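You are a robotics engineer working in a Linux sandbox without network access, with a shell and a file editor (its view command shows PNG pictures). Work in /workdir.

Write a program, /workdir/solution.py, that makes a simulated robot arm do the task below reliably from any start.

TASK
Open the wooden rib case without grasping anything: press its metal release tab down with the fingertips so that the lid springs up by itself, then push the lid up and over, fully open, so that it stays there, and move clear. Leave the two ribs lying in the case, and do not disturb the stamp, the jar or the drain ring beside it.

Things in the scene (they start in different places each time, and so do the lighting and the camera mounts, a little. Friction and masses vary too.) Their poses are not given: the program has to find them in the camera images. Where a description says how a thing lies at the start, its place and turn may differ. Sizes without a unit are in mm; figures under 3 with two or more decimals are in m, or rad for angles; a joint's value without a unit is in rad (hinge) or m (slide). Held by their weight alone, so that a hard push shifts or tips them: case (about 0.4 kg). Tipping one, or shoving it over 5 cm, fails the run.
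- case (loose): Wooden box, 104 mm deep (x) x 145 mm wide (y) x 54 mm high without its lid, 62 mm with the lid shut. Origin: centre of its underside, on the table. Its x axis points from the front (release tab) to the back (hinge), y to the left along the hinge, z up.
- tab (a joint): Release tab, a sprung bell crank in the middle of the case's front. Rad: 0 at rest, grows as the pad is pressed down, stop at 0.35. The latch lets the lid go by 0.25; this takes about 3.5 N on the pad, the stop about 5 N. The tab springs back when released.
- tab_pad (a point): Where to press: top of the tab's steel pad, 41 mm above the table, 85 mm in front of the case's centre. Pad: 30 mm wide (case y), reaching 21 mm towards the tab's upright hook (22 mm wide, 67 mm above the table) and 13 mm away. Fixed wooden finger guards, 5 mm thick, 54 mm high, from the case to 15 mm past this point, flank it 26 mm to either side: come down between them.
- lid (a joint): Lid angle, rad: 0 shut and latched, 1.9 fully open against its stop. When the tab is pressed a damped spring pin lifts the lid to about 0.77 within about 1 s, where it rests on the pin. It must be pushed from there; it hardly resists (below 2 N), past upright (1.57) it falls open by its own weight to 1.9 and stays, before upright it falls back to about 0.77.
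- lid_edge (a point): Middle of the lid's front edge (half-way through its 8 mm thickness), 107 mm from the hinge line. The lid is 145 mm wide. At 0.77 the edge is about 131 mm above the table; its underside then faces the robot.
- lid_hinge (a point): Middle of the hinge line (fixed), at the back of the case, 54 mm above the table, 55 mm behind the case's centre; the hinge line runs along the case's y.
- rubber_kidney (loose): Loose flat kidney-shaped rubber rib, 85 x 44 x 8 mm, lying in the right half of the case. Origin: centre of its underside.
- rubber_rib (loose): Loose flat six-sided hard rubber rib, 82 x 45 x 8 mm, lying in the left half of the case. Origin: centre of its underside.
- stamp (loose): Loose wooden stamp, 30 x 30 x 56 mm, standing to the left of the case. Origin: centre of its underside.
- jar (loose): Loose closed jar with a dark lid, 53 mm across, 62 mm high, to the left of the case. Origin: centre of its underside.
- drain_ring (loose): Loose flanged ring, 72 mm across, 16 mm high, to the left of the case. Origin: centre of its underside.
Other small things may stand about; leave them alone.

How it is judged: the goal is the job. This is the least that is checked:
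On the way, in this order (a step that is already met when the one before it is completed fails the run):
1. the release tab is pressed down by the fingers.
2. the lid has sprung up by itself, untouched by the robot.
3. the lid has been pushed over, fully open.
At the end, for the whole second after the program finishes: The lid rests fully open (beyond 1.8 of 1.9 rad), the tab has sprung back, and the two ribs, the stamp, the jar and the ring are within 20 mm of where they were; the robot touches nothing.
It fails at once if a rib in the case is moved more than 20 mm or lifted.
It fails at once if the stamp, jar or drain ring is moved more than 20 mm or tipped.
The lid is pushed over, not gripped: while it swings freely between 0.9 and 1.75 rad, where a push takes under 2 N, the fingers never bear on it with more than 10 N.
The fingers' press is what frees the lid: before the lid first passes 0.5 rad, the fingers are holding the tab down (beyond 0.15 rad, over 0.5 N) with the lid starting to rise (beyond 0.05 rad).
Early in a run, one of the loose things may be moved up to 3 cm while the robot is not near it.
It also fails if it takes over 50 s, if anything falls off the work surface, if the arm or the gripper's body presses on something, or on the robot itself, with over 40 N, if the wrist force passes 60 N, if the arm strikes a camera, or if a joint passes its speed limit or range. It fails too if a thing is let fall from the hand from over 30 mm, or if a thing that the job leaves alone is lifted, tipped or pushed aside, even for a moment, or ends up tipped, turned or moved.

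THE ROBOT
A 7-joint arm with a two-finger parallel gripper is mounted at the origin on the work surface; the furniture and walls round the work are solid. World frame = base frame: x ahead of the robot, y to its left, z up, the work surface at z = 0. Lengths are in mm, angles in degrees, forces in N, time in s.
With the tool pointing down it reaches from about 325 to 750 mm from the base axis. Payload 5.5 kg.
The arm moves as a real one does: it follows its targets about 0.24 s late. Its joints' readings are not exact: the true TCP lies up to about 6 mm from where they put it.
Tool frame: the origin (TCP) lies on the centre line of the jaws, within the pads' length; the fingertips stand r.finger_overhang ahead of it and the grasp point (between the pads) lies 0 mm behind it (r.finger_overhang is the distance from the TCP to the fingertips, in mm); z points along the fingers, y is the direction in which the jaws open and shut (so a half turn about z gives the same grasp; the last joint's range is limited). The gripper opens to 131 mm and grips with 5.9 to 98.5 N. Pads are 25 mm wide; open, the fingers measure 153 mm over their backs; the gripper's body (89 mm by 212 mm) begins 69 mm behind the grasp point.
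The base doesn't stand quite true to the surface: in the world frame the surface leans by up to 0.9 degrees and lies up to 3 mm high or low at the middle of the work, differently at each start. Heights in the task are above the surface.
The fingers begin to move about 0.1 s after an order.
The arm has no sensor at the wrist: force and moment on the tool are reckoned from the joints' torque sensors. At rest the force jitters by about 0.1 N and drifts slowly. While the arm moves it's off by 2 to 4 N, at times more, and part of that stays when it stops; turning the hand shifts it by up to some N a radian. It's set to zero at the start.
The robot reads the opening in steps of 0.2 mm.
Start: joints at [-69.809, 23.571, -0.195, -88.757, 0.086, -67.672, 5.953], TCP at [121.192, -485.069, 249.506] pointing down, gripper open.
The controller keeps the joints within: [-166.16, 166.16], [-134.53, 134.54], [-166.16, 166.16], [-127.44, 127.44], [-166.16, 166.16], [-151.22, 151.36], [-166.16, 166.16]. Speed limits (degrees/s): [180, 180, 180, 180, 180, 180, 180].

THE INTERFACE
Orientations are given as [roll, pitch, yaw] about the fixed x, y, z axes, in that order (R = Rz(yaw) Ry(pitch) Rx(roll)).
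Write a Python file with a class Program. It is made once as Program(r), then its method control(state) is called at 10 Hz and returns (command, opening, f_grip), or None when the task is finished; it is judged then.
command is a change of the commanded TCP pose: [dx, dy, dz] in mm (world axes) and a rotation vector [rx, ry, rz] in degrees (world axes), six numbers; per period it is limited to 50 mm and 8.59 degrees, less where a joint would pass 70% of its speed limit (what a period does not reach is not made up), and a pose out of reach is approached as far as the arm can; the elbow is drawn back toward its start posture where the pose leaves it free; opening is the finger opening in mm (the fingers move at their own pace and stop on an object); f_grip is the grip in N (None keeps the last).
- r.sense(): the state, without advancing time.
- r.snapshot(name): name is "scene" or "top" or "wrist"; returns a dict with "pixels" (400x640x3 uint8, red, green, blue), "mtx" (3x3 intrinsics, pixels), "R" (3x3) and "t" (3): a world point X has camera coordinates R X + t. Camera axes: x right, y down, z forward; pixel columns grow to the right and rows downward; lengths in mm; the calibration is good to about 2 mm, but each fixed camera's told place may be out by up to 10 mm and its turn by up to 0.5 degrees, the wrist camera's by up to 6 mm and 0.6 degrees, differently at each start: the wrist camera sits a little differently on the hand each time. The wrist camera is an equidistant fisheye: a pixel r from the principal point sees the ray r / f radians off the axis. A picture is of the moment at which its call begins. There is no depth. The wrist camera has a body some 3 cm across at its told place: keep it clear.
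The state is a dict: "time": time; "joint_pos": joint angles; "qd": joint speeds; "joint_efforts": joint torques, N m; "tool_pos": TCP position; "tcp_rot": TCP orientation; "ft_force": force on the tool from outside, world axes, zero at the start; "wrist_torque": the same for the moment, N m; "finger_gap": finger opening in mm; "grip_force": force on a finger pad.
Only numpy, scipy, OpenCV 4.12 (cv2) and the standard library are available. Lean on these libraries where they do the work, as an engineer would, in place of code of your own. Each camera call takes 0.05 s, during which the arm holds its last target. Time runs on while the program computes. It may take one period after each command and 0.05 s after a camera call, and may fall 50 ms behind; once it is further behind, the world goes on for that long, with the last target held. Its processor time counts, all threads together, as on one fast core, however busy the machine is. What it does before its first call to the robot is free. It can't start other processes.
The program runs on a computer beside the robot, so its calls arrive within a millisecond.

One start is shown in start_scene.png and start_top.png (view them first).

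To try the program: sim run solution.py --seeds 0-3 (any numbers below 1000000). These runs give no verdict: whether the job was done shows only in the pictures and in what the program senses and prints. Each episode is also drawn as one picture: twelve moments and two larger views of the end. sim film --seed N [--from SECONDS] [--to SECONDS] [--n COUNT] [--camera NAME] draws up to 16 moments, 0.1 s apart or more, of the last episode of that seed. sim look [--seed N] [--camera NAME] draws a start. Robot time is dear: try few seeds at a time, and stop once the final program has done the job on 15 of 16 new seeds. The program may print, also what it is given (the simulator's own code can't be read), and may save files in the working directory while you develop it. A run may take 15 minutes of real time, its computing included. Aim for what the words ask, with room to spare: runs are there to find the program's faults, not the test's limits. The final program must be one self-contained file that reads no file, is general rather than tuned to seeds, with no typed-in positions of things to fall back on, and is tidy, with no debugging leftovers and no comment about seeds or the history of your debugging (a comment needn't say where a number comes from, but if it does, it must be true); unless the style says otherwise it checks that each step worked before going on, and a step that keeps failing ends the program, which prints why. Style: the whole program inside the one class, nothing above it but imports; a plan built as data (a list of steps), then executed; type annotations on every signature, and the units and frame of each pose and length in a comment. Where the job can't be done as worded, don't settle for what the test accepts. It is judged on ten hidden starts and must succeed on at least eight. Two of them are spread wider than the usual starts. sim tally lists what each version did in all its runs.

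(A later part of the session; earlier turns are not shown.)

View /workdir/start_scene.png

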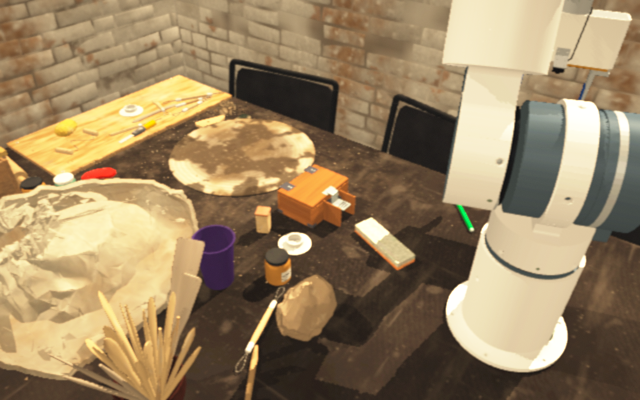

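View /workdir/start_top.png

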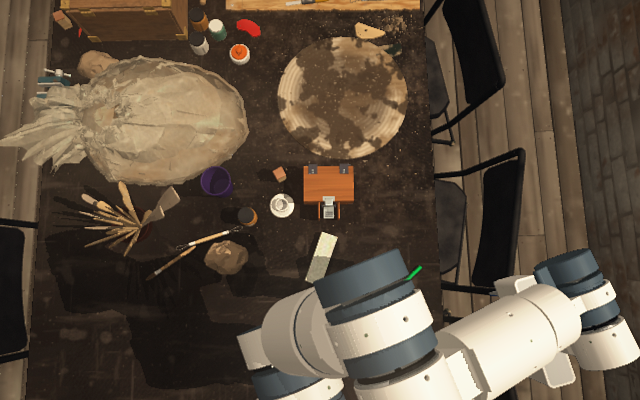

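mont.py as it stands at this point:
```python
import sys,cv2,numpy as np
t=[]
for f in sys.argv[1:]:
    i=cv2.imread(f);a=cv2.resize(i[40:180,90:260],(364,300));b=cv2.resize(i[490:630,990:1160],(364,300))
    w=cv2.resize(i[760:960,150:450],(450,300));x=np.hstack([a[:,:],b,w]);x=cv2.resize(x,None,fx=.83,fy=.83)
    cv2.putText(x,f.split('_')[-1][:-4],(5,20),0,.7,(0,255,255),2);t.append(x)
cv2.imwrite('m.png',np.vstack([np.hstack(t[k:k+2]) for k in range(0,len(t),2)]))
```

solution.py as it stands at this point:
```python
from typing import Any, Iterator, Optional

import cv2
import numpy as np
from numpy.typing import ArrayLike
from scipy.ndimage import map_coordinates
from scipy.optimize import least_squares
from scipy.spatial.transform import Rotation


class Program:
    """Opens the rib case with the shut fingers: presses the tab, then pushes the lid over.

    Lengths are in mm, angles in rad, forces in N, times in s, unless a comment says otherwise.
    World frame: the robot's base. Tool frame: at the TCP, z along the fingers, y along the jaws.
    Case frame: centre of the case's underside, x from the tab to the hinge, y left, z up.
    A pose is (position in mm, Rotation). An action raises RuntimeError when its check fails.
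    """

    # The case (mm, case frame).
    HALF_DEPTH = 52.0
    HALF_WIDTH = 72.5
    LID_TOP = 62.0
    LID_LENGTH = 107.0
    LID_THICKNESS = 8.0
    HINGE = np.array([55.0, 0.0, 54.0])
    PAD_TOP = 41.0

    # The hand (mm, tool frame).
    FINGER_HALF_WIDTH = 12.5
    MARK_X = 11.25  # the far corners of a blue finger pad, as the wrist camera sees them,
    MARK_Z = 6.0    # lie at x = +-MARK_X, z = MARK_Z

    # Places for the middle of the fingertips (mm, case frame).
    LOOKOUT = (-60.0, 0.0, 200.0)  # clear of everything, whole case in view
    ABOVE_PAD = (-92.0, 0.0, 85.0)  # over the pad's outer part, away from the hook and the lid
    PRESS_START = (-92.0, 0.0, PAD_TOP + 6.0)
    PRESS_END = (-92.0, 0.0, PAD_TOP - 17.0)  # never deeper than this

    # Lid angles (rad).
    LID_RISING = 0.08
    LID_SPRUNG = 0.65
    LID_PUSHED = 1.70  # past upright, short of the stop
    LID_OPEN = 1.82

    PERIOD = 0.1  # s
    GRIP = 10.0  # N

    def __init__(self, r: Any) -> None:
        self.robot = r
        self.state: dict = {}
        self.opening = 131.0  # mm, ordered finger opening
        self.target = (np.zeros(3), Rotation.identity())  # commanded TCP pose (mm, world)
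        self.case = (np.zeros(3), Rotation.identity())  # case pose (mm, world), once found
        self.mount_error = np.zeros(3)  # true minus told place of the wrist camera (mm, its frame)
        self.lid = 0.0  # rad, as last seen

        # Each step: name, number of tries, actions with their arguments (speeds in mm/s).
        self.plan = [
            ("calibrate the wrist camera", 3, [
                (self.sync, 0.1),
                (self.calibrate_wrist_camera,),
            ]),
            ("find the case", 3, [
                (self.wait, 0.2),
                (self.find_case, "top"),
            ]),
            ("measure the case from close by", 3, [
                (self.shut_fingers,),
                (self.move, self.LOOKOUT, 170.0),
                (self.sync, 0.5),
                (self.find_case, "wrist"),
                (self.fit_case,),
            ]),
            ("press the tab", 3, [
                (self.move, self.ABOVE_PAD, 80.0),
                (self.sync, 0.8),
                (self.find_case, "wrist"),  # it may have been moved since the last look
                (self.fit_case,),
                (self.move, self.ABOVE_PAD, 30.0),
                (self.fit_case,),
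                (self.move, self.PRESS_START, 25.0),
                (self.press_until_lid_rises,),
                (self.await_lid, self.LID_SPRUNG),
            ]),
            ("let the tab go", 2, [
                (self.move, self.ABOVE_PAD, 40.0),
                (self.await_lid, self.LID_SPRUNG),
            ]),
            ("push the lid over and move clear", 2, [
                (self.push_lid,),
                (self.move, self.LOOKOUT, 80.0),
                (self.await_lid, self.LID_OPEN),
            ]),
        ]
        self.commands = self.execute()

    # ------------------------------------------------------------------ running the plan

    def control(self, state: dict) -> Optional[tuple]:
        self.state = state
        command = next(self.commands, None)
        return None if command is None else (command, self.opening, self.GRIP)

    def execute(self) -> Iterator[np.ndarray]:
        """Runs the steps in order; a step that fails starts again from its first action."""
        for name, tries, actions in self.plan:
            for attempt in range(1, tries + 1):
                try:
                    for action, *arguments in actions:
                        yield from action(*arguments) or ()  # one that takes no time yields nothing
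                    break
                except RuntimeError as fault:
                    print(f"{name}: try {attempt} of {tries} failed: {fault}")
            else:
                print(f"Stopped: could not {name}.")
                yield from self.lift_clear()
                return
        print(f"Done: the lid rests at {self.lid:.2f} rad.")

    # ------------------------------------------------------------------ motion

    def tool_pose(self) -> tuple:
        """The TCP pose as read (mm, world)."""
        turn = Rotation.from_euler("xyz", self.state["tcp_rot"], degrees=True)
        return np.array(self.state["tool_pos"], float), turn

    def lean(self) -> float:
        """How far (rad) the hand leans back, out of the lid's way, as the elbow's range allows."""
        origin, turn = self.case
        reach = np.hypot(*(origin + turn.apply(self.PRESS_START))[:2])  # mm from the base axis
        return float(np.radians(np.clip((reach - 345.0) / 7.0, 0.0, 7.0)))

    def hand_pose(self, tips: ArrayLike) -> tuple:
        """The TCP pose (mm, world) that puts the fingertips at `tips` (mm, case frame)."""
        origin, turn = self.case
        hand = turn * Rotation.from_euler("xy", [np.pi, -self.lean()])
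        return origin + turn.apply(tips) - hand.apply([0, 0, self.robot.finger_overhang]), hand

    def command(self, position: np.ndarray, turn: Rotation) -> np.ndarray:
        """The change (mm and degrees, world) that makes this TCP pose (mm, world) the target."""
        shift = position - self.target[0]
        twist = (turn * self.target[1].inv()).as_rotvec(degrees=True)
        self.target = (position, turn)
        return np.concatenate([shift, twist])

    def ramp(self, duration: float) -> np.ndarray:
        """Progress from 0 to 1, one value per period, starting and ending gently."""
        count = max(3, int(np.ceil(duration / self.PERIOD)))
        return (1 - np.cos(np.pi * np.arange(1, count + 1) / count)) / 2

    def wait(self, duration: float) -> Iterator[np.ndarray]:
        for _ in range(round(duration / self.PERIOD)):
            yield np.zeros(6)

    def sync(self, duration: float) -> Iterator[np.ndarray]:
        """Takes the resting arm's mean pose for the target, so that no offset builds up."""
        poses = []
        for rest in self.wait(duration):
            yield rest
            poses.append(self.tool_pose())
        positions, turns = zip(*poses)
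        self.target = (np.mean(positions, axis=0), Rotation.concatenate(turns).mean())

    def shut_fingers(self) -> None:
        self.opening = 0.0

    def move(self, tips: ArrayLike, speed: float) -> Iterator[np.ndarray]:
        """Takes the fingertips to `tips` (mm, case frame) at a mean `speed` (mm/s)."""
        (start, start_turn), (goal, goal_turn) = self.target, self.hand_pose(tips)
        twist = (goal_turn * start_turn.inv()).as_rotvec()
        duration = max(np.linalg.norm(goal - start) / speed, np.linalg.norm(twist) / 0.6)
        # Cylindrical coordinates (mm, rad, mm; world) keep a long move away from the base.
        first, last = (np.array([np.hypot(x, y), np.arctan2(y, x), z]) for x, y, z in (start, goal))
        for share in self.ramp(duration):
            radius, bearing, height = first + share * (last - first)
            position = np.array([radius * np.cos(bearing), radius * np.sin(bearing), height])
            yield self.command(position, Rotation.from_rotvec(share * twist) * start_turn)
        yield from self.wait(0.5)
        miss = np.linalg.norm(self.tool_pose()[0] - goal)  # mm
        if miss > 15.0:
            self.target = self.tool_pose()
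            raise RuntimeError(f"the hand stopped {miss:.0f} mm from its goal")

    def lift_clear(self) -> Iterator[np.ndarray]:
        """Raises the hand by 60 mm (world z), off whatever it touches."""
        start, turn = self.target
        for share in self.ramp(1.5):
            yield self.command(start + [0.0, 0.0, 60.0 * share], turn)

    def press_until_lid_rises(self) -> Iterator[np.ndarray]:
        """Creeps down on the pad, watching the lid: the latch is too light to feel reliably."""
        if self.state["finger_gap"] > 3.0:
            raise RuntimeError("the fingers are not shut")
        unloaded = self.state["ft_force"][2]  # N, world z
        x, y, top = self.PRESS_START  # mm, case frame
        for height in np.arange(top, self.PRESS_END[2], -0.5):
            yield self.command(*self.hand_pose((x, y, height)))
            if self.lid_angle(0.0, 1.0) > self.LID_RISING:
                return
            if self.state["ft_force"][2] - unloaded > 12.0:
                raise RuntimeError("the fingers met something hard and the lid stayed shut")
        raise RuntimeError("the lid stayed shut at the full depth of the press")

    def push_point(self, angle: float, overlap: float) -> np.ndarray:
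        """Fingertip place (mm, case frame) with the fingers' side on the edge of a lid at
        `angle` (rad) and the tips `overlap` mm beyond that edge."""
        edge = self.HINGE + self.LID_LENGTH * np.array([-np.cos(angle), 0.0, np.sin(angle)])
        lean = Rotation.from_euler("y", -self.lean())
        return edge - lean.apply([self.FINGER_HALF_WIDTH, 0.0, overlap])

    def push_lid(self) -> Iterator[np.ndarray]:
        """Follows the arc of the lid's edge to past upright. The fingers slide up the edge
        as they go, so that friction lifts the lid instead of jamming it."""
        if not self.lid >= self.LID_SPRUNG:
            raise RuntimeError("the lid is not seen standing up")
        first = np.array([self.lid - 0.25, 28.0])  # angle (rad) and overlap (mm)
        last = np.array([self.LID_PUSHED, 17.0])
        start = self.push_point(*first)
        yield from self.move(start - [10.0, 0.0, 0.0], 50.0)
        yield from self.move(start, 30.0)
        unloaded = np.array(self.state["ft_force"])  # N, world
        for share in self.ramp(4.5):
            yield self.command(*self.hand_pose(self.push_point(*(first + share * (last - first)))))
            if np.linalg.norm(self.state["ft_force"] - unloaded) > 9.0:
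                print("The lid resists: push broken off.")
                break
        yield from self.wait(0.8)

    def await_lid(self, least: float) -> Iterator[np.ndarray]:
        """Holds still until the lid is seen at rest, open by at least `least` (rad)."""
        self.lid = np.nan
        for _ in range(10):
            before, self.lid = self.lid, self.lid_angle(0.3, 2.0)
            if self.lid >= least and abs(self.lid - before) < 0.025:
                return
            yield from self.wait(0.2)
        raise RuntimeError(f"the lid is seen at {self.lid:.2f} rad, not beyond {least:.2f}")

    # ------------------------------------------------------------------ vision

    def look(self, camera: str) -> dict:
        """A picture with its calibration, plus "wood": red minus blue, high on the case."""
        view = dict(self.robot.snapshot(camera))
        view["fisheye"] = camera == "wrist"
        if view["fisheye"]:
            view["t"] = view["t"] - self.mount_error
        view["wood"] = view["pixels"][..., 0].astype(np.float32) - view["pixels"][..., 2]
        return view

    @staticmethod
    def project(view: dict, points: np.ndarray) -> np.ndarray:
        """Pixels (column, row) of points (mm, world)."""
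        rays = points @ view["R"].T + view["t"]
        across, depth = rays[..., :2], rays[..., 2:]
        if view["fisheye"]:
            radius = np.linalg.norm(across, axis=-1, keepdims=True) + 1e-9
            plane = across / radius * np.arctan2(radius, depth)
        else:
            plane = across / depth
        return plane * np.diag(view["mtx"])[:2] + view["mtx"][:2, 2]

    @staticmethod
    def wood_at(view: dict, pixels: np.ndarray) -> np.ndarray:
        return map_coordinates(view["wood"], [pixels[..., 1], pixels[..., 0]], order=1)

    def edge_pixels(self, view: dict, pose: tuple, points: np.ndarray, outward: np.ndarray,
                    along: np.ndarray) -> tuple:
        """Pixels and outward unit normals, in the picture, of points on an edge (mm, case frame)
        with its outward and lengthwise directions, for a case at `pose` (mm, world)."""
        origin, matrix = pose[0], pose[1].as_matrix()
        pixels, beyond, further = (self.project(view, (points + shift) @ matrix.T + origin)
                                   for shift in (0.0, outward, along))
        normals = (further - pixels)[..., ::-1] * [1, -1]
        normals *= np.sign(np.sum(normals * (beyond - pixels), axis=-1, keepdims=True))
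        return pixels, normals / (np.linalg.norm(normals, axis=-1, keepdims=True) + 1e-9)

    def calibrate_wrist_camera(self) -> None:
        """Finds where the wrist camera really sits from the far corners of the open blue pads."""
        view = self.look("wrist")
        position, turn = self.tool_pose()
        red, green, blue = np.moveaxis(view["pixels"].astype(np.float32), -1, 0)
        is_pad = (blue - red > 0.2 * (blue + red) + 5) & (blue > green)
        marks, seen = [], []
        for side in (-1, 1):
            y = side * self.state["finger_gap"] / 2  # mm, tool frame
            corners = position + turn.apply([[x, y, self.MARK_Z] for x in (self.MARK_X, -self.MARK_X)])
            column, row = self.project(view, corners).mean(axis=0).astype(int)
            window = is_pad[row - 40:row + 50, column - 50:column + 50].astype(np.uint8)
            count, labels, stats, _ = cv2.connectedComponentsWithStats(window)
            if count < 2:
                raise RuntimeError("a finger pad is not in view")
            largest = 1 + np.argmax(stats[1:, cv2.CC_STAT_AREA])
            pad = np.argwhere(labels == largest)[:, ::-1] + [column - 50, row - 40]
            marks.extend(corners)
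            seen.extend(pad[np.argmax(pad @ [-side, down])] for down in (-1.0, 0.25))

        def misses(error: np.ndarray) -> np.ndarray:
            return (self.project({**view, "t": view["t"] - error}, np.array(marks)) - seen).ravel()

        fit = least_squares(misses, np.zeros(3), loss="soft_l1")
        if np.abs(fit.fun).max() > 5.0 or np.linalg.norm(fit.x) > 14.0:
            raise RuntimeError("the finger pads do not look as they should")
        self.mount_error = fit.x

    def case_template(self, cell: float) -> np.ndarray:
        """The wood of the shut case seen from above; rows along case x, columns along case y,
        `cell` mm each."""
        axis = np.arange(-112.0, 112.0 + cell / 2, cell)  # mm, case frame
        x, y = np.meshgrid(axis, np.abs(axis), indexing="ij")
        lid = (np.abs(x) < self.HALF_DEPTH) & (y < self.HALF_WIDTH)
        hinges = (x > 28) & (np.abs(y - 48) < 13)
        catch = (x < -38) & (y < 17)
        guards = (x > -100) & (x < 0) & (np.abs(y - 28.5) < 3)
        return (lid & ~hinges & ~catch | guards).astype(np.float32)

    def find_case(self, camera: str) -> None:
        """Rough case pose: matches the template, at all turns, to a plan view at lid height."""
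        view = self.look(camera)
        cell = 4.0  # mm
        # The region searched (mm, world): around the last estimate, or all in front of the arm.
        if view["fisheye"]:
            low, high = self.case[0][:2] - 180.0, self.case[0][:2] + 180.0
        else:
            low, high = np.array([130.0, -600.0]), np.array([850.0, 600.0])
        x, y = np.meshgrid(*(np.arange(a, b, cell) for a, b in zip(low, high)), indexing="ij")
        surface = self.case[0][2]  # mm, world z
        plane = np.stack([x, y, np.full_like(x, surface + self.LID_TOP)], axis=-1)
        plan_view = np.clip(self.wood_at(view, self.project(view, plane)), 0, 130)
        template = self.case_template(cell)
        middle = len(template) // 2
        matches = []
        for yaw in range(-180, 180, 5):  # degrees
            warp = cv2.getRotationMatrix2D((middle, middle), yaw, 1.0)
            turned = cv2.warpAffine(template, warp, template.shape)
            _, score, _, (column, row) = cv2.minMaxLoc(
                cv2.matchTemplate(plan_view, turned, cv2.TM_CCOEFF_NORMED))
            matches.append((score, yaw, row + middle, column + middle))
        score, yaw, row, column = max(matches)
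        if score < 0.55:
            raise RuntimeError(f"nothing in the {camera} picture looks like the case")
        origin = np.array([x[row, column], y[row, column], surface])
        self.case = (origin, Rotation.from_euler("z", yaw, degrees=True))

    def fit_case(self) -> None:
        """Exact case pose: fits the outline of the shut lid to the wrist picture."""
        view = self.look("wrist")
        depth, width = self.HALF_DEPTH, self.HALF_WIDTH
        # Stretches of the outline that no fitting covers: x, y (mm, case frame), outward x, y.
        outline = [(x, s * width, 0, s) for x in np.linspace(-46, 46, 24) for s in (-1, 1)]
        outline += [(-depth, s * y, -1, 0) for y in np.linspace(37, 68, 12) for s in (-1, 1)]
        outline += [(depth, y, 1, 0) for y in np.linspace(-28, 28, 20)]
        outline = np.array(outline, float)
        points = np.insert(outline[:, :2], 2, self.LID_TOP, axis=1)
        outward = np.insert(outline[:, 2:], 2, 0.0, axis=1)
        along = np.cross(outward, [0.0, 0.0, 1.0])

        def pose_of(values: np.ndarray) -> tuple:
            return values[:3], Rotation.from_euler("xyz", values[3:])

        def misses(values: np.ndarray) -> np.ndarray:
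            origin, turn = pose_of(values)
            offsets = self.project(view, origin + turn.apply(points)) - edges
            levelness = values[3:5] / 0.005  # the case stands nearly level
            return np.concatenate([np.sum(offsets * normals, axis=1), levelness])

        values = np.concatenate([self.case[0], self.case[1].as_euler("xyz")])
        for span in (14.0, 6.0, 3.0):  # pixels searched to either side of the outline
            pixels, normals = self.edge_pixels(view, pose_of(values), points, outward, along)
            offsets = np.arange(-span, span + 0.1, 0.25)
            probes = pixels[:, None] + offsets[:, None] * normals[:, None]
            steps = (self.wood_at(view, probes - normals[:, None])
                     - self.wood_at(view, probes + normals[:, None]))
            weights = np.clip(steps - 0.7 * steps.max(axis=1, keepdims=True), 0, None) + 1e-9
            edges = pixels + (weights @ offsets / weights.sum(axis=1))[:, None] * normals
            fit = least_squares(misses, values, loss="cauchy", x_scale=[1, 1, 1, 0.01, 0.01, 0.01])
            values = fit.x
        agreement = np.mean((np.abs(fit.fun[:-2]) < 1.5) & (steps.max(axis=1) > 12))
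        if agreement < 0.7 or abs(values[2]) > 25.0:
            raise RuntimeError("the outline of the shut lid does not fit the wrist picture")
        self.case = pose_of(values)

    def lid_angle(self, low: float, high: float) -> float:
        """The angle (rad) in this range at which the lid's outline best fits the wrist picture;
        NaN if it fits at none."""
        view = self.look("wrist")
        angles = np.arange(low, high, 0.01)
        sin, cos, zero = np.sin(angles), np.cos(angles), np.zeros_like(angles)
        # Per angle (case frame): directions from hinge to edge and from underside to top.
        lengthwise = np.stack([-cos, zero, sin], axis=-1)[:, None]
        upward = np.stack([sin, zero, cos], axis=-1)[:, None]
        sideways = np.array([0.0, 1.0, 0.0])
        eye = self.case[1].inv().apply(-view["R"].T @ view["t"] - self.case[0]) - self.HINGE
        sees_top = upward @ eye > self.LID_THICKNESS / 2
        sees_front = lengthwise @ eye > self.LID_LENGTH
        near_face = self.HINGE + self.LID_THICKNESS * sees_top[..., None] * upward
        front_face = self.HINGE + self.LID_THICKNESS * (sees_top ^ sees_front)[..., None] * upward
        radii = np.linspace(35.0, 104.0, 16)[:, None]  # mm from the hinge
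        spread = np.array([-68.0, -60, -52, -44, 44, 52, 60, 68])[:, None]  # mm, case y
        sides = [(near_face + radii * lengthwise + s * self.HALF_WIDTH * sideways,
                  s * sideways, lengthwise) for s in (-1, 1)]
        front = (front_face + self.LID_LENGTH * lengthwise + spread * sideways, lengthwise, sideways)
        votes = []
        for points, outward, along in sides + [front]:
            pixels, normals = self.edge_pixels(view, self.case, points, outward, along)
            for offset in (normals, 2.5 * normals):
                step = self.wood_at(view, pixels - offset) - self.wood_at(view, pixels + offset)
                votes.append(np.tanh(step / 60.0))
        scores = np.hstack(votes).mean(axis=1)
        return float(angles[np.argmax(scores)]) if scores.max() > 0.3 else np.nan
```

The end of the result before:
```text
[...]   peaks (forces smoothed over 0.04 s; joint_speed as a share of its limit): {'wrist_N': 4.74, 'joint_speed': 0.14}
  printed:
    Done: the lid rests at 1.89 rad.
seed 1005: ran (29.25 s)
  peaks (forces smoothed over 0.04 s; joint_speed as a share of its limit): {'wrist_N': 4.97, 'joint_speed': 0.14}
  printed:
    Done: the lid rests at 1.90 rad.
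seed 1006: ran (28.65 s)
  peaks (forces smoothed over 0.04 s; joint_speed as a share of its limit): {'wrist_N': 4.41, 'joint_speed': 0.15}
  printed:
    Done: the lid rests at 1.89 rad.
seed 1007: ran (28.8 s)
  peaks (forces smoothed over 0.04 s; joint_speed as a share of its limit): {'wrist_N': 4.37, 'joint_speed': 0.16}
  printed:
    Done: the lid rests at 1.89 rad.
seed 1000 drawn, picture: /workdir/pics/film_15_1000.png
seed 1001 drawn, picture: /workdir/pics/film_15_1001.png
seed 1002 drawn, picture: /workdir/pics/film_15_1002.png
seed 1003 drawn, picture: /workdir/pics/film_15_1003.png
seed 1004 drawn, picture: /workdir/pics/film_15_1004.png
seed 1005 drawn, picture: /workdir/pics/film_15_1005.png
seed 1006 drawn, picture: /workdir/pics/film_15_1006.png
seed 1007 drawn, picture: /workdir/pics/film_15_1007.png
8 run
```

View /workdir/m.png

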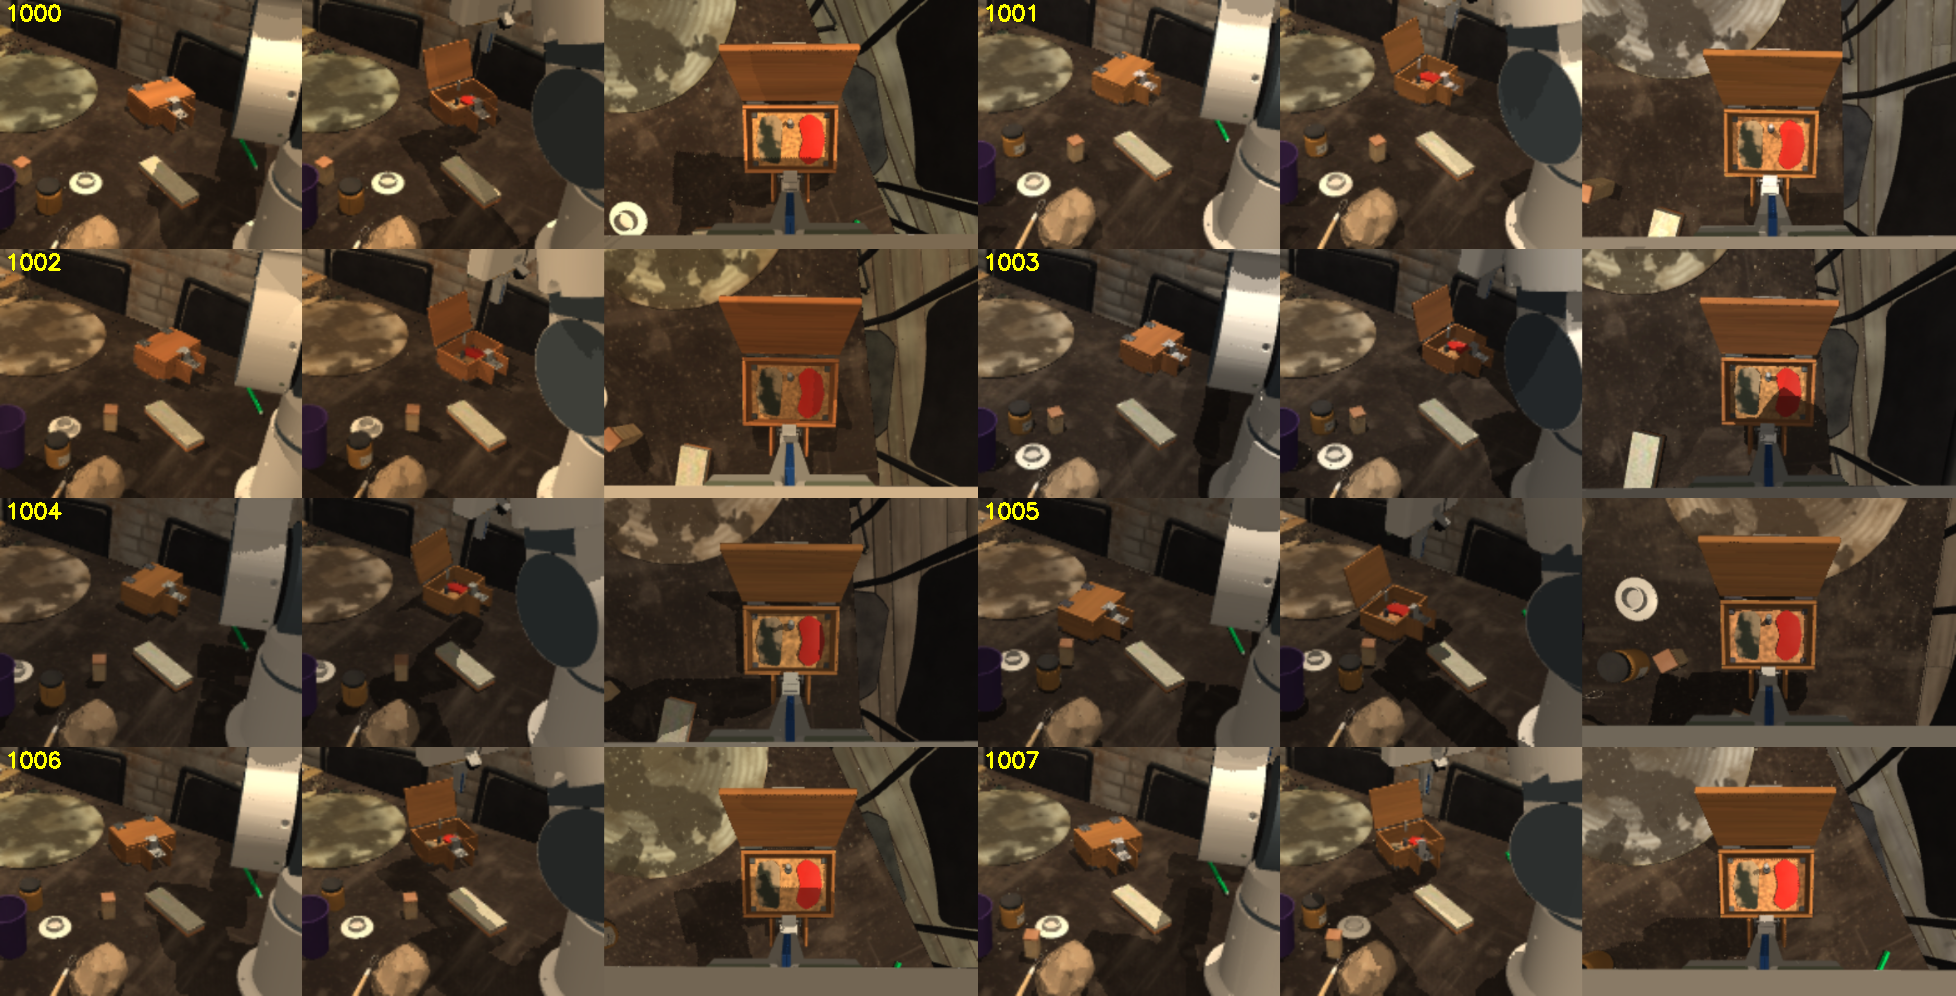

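```bash
cd /workdir; cat solution.py dbg.txt > dev.py; sim run dev.py --seeds 1002 | tee o.txt; cat > chk.py <<'E'
import pickle,sys,cv2,numpy as np
src=open('solution.py').read().replace("        return float(angles","        self.dbg=angles,scores\n        return float(angles");exec(src)
np.set_printoptions(precision=2,suppress=True,linewidth=150)
log,V=pickle.load(open(sys.argv[1],'rb'))
class R:
    def snapshot(s,c): return V[-1][2]
p=Program(R());p.case=V[-1][3];print(p.lid_angle(.3,2),p.dbg[1][-25:])
v=V[-1][2];im=cv2.resize(v['pixels'][20:260,190:450,::-1],None,fx=5,fy=5,interpolation=cv2.INTER_CUBIC);o,Rr=p.case
for a,col in((1.9,(0,255,0)),):
    P=[p.HINGE+r*np.array([-np.cos(a),0,np.sin(a)])+t*np.array([np.sin(a),0,np.cos(a)])+[0,y,0] for r in(35,70,107) for t in(0,8) for y in(-72.5,72.5)]+[[x,y,54] for x in(-52,52) for y in(-72.5,72.5)]
    for u in p.project(v,o+Rr.apply(P)): cv2.circle(im,tuple(int(k) for k in (u-[190,20]+.5)*5),3,col,-1)
cv2.imwrite('a.png',im)
E
python3 chk.py $(grep -o 'd/r_.*pkl' o.txt)
```

View /workdir/a.png

```text
seed 1002: ran (28.2 s)
  peaks (forces smoothed over 0.04 s; joint_speed as a share of its limit): {'wrist_N': 4.42, 'joint_speed': 0.13}
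  printed:
    mount [-0.7 -0.7  3.6]
    0.3 find_case [ 442. -268.    0.] [  0.   0. -10.]
    3.5 find_case [ 434. -260.    0.] [  0.   0. -10.]
    3.5 fit_case [ 434.9 -260.3    6.5] [-0.   0.1 -8.7]
    6.4 find_case [ 434.9 -260.3    6.5] [  0.   0. -10.]
    6.4 fit_case [ 434.3 -260.8    6.1] [-0.1  1.2 -8.7]
    7.3 fit_case [ 434.4 -260.8    6.1] [-0.1  1.2 -8.6]
    14.2 press_until_lid_rises tip [-90.9  -0.4  32.8] F [-2.1  2.6  4.5] lid 0.22 sc 0.00 q4 -117
    14.8 await_lid tip [-90.8  -0.4  32. ] F [-0.1  2.3  4.8] lid 0.78 sc 0.00 q4 -117
    16.9 await_lid tip [-91.7  -0.3  85.3] F [-0.6  3.7 -0.4] lid 0.71 sc 0.00 q4 -115
    26.9 await_lid tip [-59.6  -0.1 200.2] F [1.2 4.3 0.1] lid 1.84 sc 0.00 q4 -103
    Done: the lid rests at 1.84 rad.
    d/r_434_260.pkl
seed 1002 drawn, picture: /workdir/pics/film_16_1002.png
1 run
1.8400000000000014 [0.09 0.09 0.13 0.2  0.3  0.41 0.53 0.62 0.68 0.69 0.67 0.6  0.54 0.47 0.41 0.37 0.32 0.26 0.21 0.17 0.13 0.09 0.06 0.04 0.04]
```

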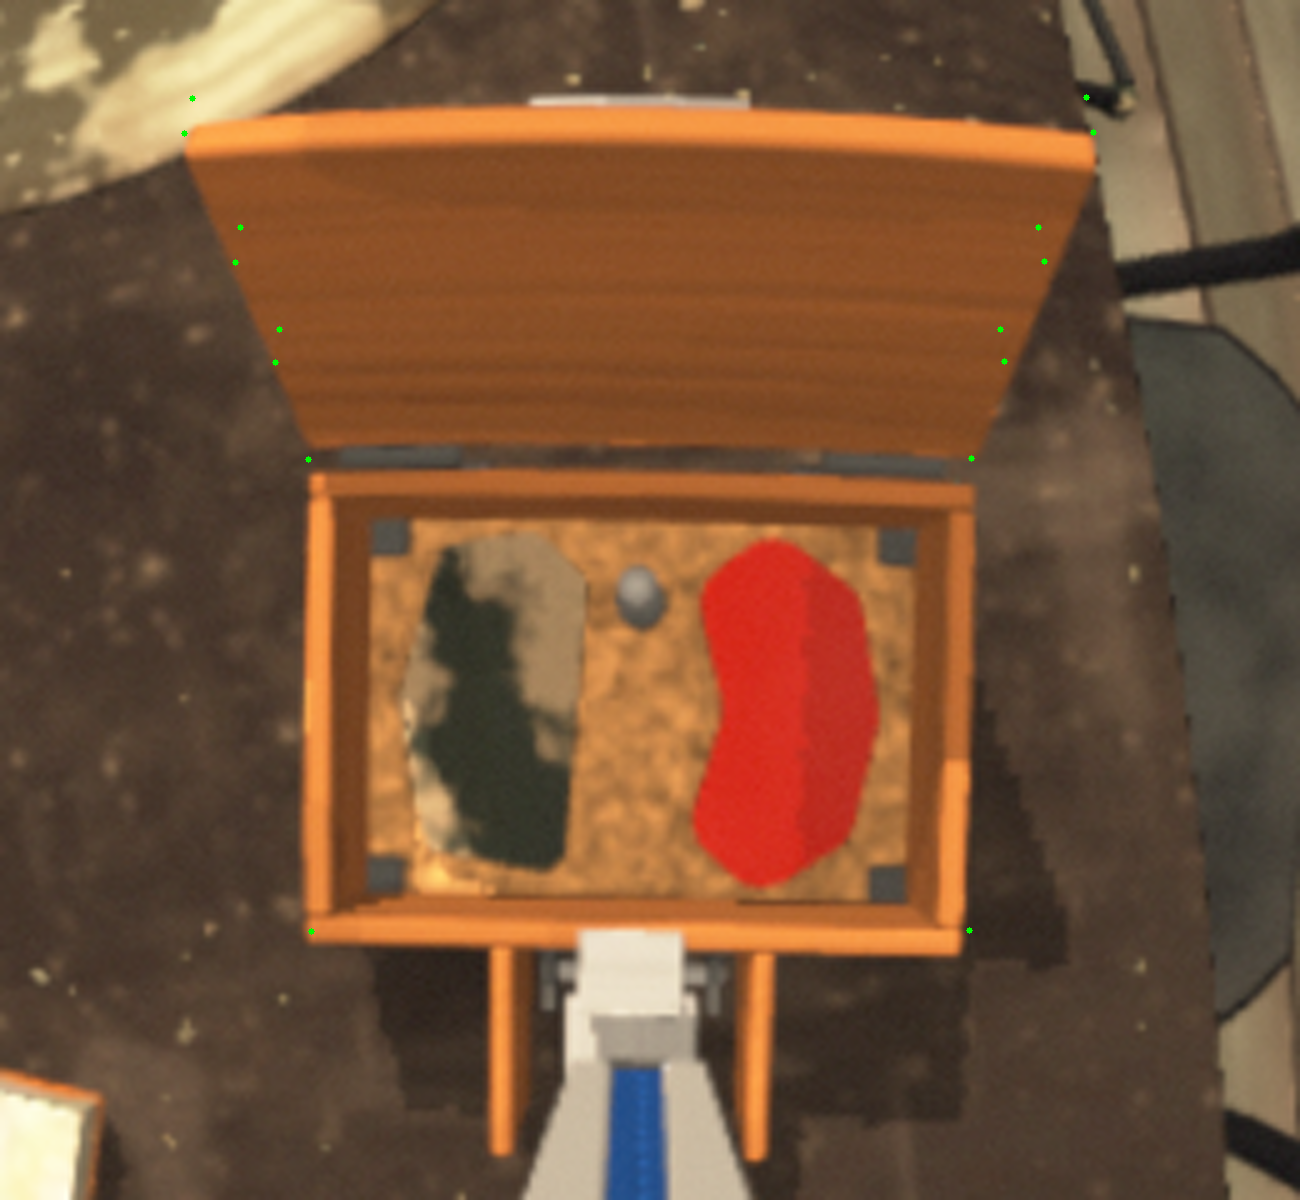

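```bash
cd /workdir; cat > chk2.py <<'E'
import pickle,sys,cv2,numpy as np
np.set_printoptions(precision=1,suppress=True,linewidth=150)
log,V=pickle.load(open(sys.argv[1],'rb'))
t0=[l[0] for l in log if l[1]=='await_lid'][0]
for l in log:
    if t0-1<l[0]<t0+2.6: print('%.2f'%l[0],l[1][:6],l[2],l[3])
E
python3 chk2.py d/r_434_260.pkl; python3 chk2.py d/r_474_255.pkl | tail -24;  sim film --seed 1002 --from 14.6 --to 16.1 --n 16 --camera wrist
```

```text
13.30 press_ [-91.3  -0.3  35.7] [-1.3  4.   2. ]
13.45 press_ [-91.3  -0.3  35.2] [-1.5  3.1  3.1]
13.60 press_ [-91.2  -0.3  34.8] [-1.8  2.5  3.3]
13.75 press_ [-91.1  -0.3  34.3] [-2.2  2.7  3.3]
13.90 press_ [-91.1  -0.4  33.8] [-2.3  2.3  3.7]
14.05 press_ [-91.   -0.4  33.3] [-2.   1.7  4.6]
14.20 await_ [-90.9  -0.4  32.8] [-2.6  2.2  4.4]
14.40 await_ [-90.8  -0.4  32.3] [-2.5  2.2  5.1]
14.50 await_ [-90.8  -0.4  32.1] [-2.2  2.   5. ]
14.65 await_ [-90.8  -0.4  32. ] [-1.3  1.8  4.6]
14.75 move [-90.8  -0.4  32. ] [-0.6  2.2  4.8]
14.90 move [-90.8  -0.4  32. ] [-0.1  2.2  4.4]
15.00 move [-90.9  -0.5  32. ] [0.2 2.4 4.5]
15.10 move [-91.1  -0.4  32.1] [0.9 2.6 4.5]
15.20 move [-93.7   0.6  32.1] [0.8 2.9 4.8]
15.30 move [-95.4   1.6  34.3] [0.2 3.4 1.7]
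15.40 move [-95.3   2.   38.9] [-1.5  3.6 -0.7]
15.50 move [-93.6   1.1  44.8] [-0.9  3.  -0.8]
15.60 move [-92.6   0.6  50.8] [-1.6  3.9 -1.4]
15.70 move [-92.2   0.3  56.8] [-1.8  3.2 -1.3]
15.80 move [-91.9   0.2  62.7] [-2.2  3.6 -0.5]
15.90 move [-91.7   0.   68.3] [-1.7  4.4 -1. ]
16.00 move [-91.6  -0.   73.4] [-2.   3.6 -1.1]
16.10 move [-91.6  -0.1  77.6] [-1.3  3.9 -1.6]
16.20 move [-91.6  -0.1  80.9] [-1.1  4.1 -0.7]
16.30 move [-91.5  -0.1  83.1] [-2.5  2.7 -0.7]
16.40 move [-91.6  -0.1  84.2] [-1.9  3.4 -1.3]
16.50 move [-91.7  -0.1  84.7] [-1.3  3.1 -1.2]
16.60 move [-91.7  -0.1  84.9] [-1.3  3.  -0.9]
16.70 await_ [-91.7  -0.2  85.1] [-1.1  3.3 -0.7]
14.35 await_ [-91.6   0.2  33.1] [-1.5  0.5  4.9]
14.55 await_ [-91.6   0.2  32.5] [-2.   0.7  5.2]
14.65 await_ [-91.5   0.2  32.4] [-1.5  0.9  5.2]
14.80 await_ [-91.4   0.2  32.4] [-2.1  0.5  5.3]
14.90 move [-91.4   0.2  32.3] [-2.3  0.4  5.4]
15.05 move [-91.4   0.2  32.3] [-2.4  0.3  5.2]
15.15 move [-91.2   0.3  32.5] [-2.2  0.6  5.3]
15.25 move [-90.8   0.4  32.7] [-1.8  1.2  4.4]
15.35 move [-91.    0.4  33.3] [1.1 2.7 3.5]
15.45 move [-91.5   0.2  35.9] [1.4 1.3 0.8]
15.55 move [-92.7  -0.1  40.2] [-0.1  1.1  0.1]
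15.65 move [-92.6   0.4  45.5] [-0.6  0.8 -0.1]
15.75 move [-92.    0.4  51.4] [-0.   0.9  0.2]
15.85 move [-91.8   0.4  57.2] [ 0.1  0.6 -0.2]
15.95 move [-91.6   0.4  63. ] [ 0.1  1.9 -1.2]
16.05 move [-91.6   0.3  68.5] [ 0.1  1.4 -0.9]
16.15 move [-91.5   0.3  73.5] [ 0.1  0.9 -0.4]
16.25 move [-91.5   0.3  77.8] [ 0.1  1.2 -0.4]
16.35 move [-91.5   0.3  81. ] [-0.2  0.6 -1.4]
16.45 move [-91.5   0.2  83.2] [-0.5  1.3 -1. ]
16.55 move [-91.5   0.2  84.3] [-0.3  0.3 -0.2]
16.65 move [-91.6   0.1  84.7] [-0.7  0.2 -0.5]
16.75 move [-91.6   0.   85. ] [-0.6  0.4 -0.1]
16.85 await_ [-91.6  -0.   85.2] [-0.7  0.4  0.1]
picture: /workdir/pics/part_1_1002.png
```

```bash
cd /workdir; python3 - <<'E'
s=open('solution.py').read()
s=s.replace('''                (self.move, self.ABOVE_PAD, 40.0),
''','''                (self.move, self.PRESS_START, 4.0),  # slowly, or reversing joints drag the case
                (self.move, self.ABOVE_PAD, 40.0),
''').replace("LID_OPEN = 1.82","LID_OPEN = 1.80")
open('solution.py','w').write(s)
E
cat solution.py dbg.txt > dev.py; sim run dev.py --seeds 1002 | tee o.txt; sed -i 's/t0+2.6/t0+4/' chk2.py; python3 chk2.py $(grep -o 'd/r_.*pkl' o.txt) | tail -36
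```

```text
seed 1002: ran (32.3 s)
  peaks (forces smoothed over 0.04 s; joint_speed as a share of its limit): {'wrist_N': 4.28, 'joint_speed': 0.13}
  printed:
    mount [-0.7 -0.7  3.6]
    0.3 find_case [ 442. -268.    0.] [  0.   0. -10.]
    3.5 find_case [ 434. -260.    0.] [  0.   0. -10.]
    3.5 fit_case [ 434.9 -260.3    6.5] [-0.   0.1 -8.7]
    6.4 find_case [ 434.9 -260.3    6.5] [  0.   0. -10.]
    6.4 fit_case [ 434.3 -260.8    6.1] [-0.1  1.2 -8.7]
    7.3 fit_case [ 434.4 -260.8    6.1] [-0.1  1.2 -8.6]
    14.2 press_until_lid_rises tip [-90.9  -0.4  32.8] F [-2.1  2.6  4.5] lid 0.22 sc 0.00 q4 -117
    14.8 await_lid tip [-90.8  -0.4  32. ] F [-0.1  2.3  4.8] lid 0.78 sc 0.00 q4 -117
    20.9 await_lid tip [-91.7  -0.3  85.3] F [ 0.7  4.1 -2.4] lid 0.76 sc 0.00 q4 -114
    30.9 await_lid tip [-59.6  -0.1 200.2] F [ 1.9  3.2 -0.2] lid 1.88 sc 0.00 q4 -103
    Done: the lid rests at 1.88 rad.
    d/r_434_260.pkl
seed 1002 drawn, picture: /workdir/pics/film_17_1002.png
1 run
14.50 await_ [-90.8  -0.4  32.1] [-2.2  2.   5. ]
14.65 await_ [-90.8  -0.4  32. ] [-1.3  1.8  4.6]
14.75 move [-90.8  -0.4  32. ] [-0.6  2.2  4.8]
14.90 move [-90.8  -0.4  32. ] [-0.2  2.2  4.4]
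15.00 move [-90.9  -0.4  31.9] [0.1 2.1 4.6]
15.10 move [-90.9  -0.4  31.9] [0.3 2.3 4.7]
15.20 move [-90.9  -0.4  32. ] [0.5 2.4 4.7]
15.30 move [-90.9  -0.4  32. ] [0.8 2.7 4.7]
15.40 move [-91.2  -0.4  32.1] [1.1 2.5 4.3]
15.50 move [-91.9  -0.2  32. ] [1.4 2.2 4.4]
15.60 move [-92.3  -0.   32. ] [0.7 2.5 3.9]
15.70 move [-92.7   0.2  32.1] [0.6 2.3 3.9]
15.80 move [-93.2   0.4  32. ] [-0.   2.5  4.5]
15.90 move [-93.7   0.6  32.1] [0.1 2.9 4.3]
16.00 move [-94.2   0.8  32.1] [-0.1  3.1  3.7]
16.10 move [-94.2   0.8  32.5] [-1.1  3.8  2.9]
16.20 move [-94.1   0.8  33.5] [-2.7  4.5  2.6]
16.30 move [-93.3   0.4  34.6] [-3.9  3.   2.1]
16.40 move [-92.5   0.2  35.6] [-3.1  3.6  0.7]
16.50 move [-92.2   0.2  36.3] [-2.5  3.2  0.3]
16.60 move [-92.    0.1  37. ] [-2.5  3.1  0.5]
16.70 move [-91.8   0.1  37.7] [-2.2  3.9  0.8]
16.80 move [-91.6   0.1  38.3] [-2.   3.9  1. ]
16.90 move [-91.5   0.1  39. ] [-1.9  4.2  0.8]
17.00 move [-91.1   0.1  39.7] [-1.   3.8 -0.7]
17.10 move [-91.3   0.2  40.2] [-1.  4. -1.]
17.20 move [-91.4   0.3  40.8] [-0.9  3.3 -1.1]
17.30 move [-91.5   0.1  41.5] [-0.2  3.  -1. ]
17.40 move [-91.5   0.   42.1] [-0.6  2.8 -1.3]
17.50 move [-91.5  -0.   42.7] [-0.9  3.  -1.6]
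17.60 move [-91.6  -0.1  43.2] [-0.8  3.  -1.7]
17.70 move [-91.6  -0.1  43.8] [-0.3  3.4 -1.1]
17.80 move [-91.6  -0.1  44.3] [-0.6  3.6 -1. ]
17.90 move [-91.6  -0.1  44.7] [-0.3  4.1 -1.6]
18.00 move [-91.6  -0.1  45.2] [-0.5  3.6 -1.4]
18.10 move [-91.6  -0.1  45.6] [-0.6  4.  -1.5]
```

```bash
cd /workdir; sim run solution.py --seeds 2000-2007 | tee o.txt | grep -v -e drawn -e printed; python3 mont.py $(grep -o '/workdir/pics/.*png' o.txt)
```

View /workdir/m.png

```text
seed 2000: ran (3.25 s)
  peaks (forces smoothed over 0.04 s; joint_speed as a share of its limit): {'wrist_N': 0.67, 'joint_speed': 0.05}
    calibrate the wrist camera: try 1 of 3 failed: the finger pads do not look as they should
    calibrate the wrist camera: try 2 of 3 failed: the finger pads do not look as they should
    calibrate the wrist camera: try 3 of 3 failed: the finger pads do not look as they should
    Stopped: could not calibrate the wrist camera.
seed 2001: ran (32.8 s)
  peaks (forces smoothed over 0.04 s; joint_speed as a share of its limit): {'wrist_N': 4.61, 'joint_speed': 0.16}
    Done: the lid rests at 1.89 rad.
seed 2002: ran (33.1 s)
  peaks (forces smoothed over 0.04 s; joint_speed as a share of its limit): {'wrist_N': 4.73, 'joint_speed': 0.17}
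    Done: the lid rests at 1.88 rad.
seed 2003: ran (32.25 s)
  peaks (forces smoothed over 0.04 s; joint_speed as a share of its limit): {'wrist_N': 4.6, 'joint_speed': 0.15}
    Done: the lid rests at 1.89 rad.
seed 2004: ran (32.05 s)
  peaks (forces smoothed over 0.04 s; joint_speed as a share of its limit): {'wrist_N': 4.94, 'joint_speed': 0.17}
    Done: the lid rests at 1.90 rad.
seed 2005: ran (32.6 s)
  peaks (forces smoothed over 0.04 s; joint_speed as a share of its limit): {'wrist_N': 4.81, 'joint_speed': 0.16}
    Done: the lid rests at 1.89 rad.
seed 2006: ran (32.35 s)
  peaks (forces smoothed over 0.04 s; joint_speed as a share of its limit): {'wrist_N': 5.17, 'joint_speed': 0.15}
    Done: the lid rests at 1.89 rad.
seed 2007: ran (33.05 s)
  peaks (forces smoothed over 0.04 s; joint_speed as a share of its limit): {'wrist_N': 4.81, 'joint_speed': 0.16}
    Done: the lid rests at 1.89 rad.
8 run
```

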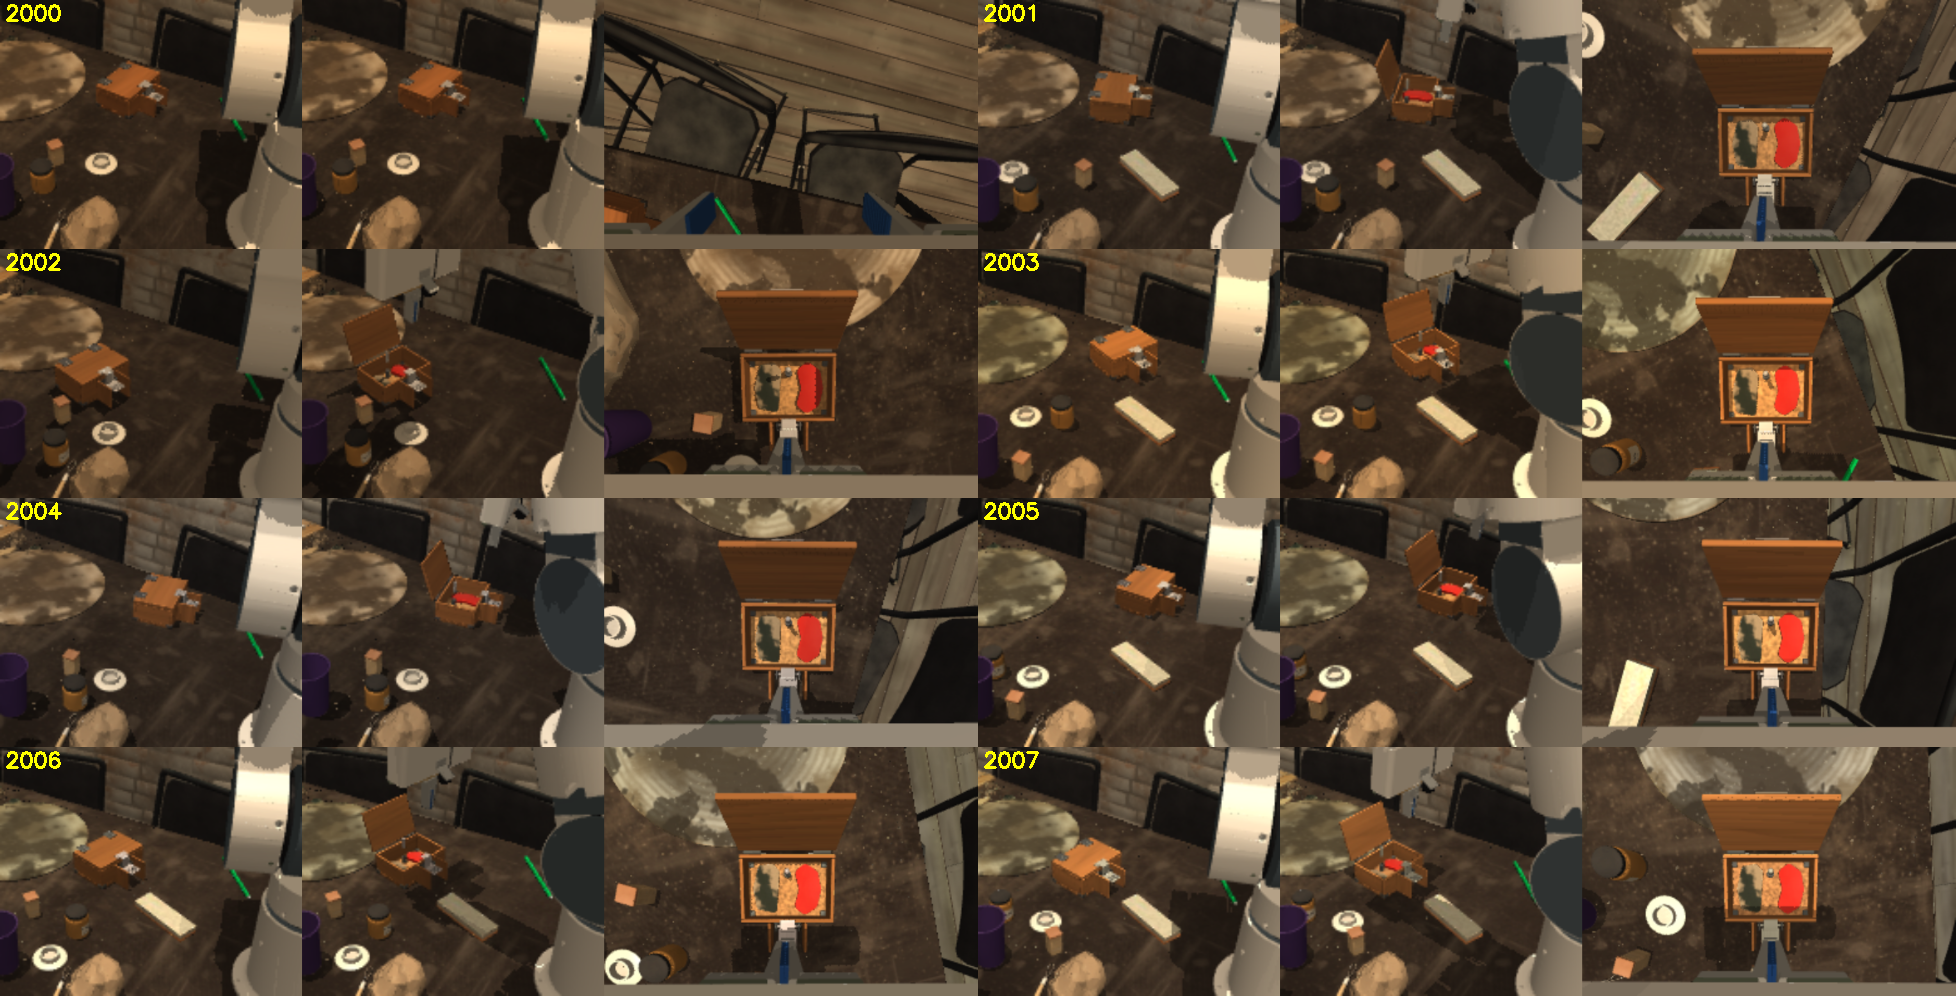

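```bash
cd /workdir; for s in 2000 $(seq 30 89); do f=$(sim look --seed $s --camera wrist | awk '{print $2}'); cp $f d/w_$s.png; done
cat > cal.py <<'E'
import pickle,cv2,glob,numpy as np
exec(open('solution.py').read().replace("        if np.abs(fit.fun).max() >","        self.f=fit;self.m=is_pad;self.seen=seen\n        if np.abs(fit.fun).max() >"))
np.set_printoptions(precision=1,suppress=True,linewidth=150)
st,D=pickle.load(open('d/p0.pkl','rb'))
class R:
    def snapshot(s,c): return s.v
r=R();res=[]
for f in sorted(glob.glob('d/w_*')):
    im=cv2.imread(f);r.v={**D['wrist'],'pixels':im[...,::-1]};p=Program(r);p.state=st
    try:p.calibrate_wrist_camera()
    except RuntimeError as e:print(f,e,p.f.x,p.f.fun)
    m=im.copy();m[p.m]=255
    for u in p.seen:cv2.circle(m,tuple(int(a) for a in u),1,(0,0,255),-1)
    res.append((np.abs(p.f.fun).max(),f,p.f.x,np.hstack([im[210:300,170:470],m[210:300,170:470]])))
res.sort(key=lambda a:-a[0])
for a in res[:6]:print(a[:3])
X=np.array([a[2] for a in res]);print(X.mean(0),X.std(0),np.abs(X).max(0))
cv2.imwrite('a.png',cv2.resize(np.vstack([a[3] for a in res[:4]]),None,fx=3,fy=3,interpolation=0))
E
python3 cal.py
```

View /workdir/a.png

```text
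d/w_2000.png the finger pads do not look as they should [0.9 1.  4.9] [-1.2 -0.3  1.8 31.6 -0.2 -0.4  0.1 -0.3]
(np.float64(31.60774314579686), 'd/w_2000.png', array([0.9, 1. , 4.9]))
(np.float64(3.8684309373585393), 'd/w_71.png', array([-1. , -1. , -1.7]))
(np.float64(2.945668014618775), 'd/w_82.png', array([0.7, 1. , 2.3]))
(np.float64(2.339308916487937), 'd/w_15.png', array([4.8, 0.1, 3.5]))
(np.float64(2.1661997587722794), 'd/w_62.png', array([ 0.2, -2.5,  1.2]))
(np.float64(2.12745732804251), 'd/w_26.png', array([ 0.7, -4.1, -0.3]))
[-0.   0.8 -0.2] [2.3 2.8 2.8] [5.2 6.7 6.2]
```

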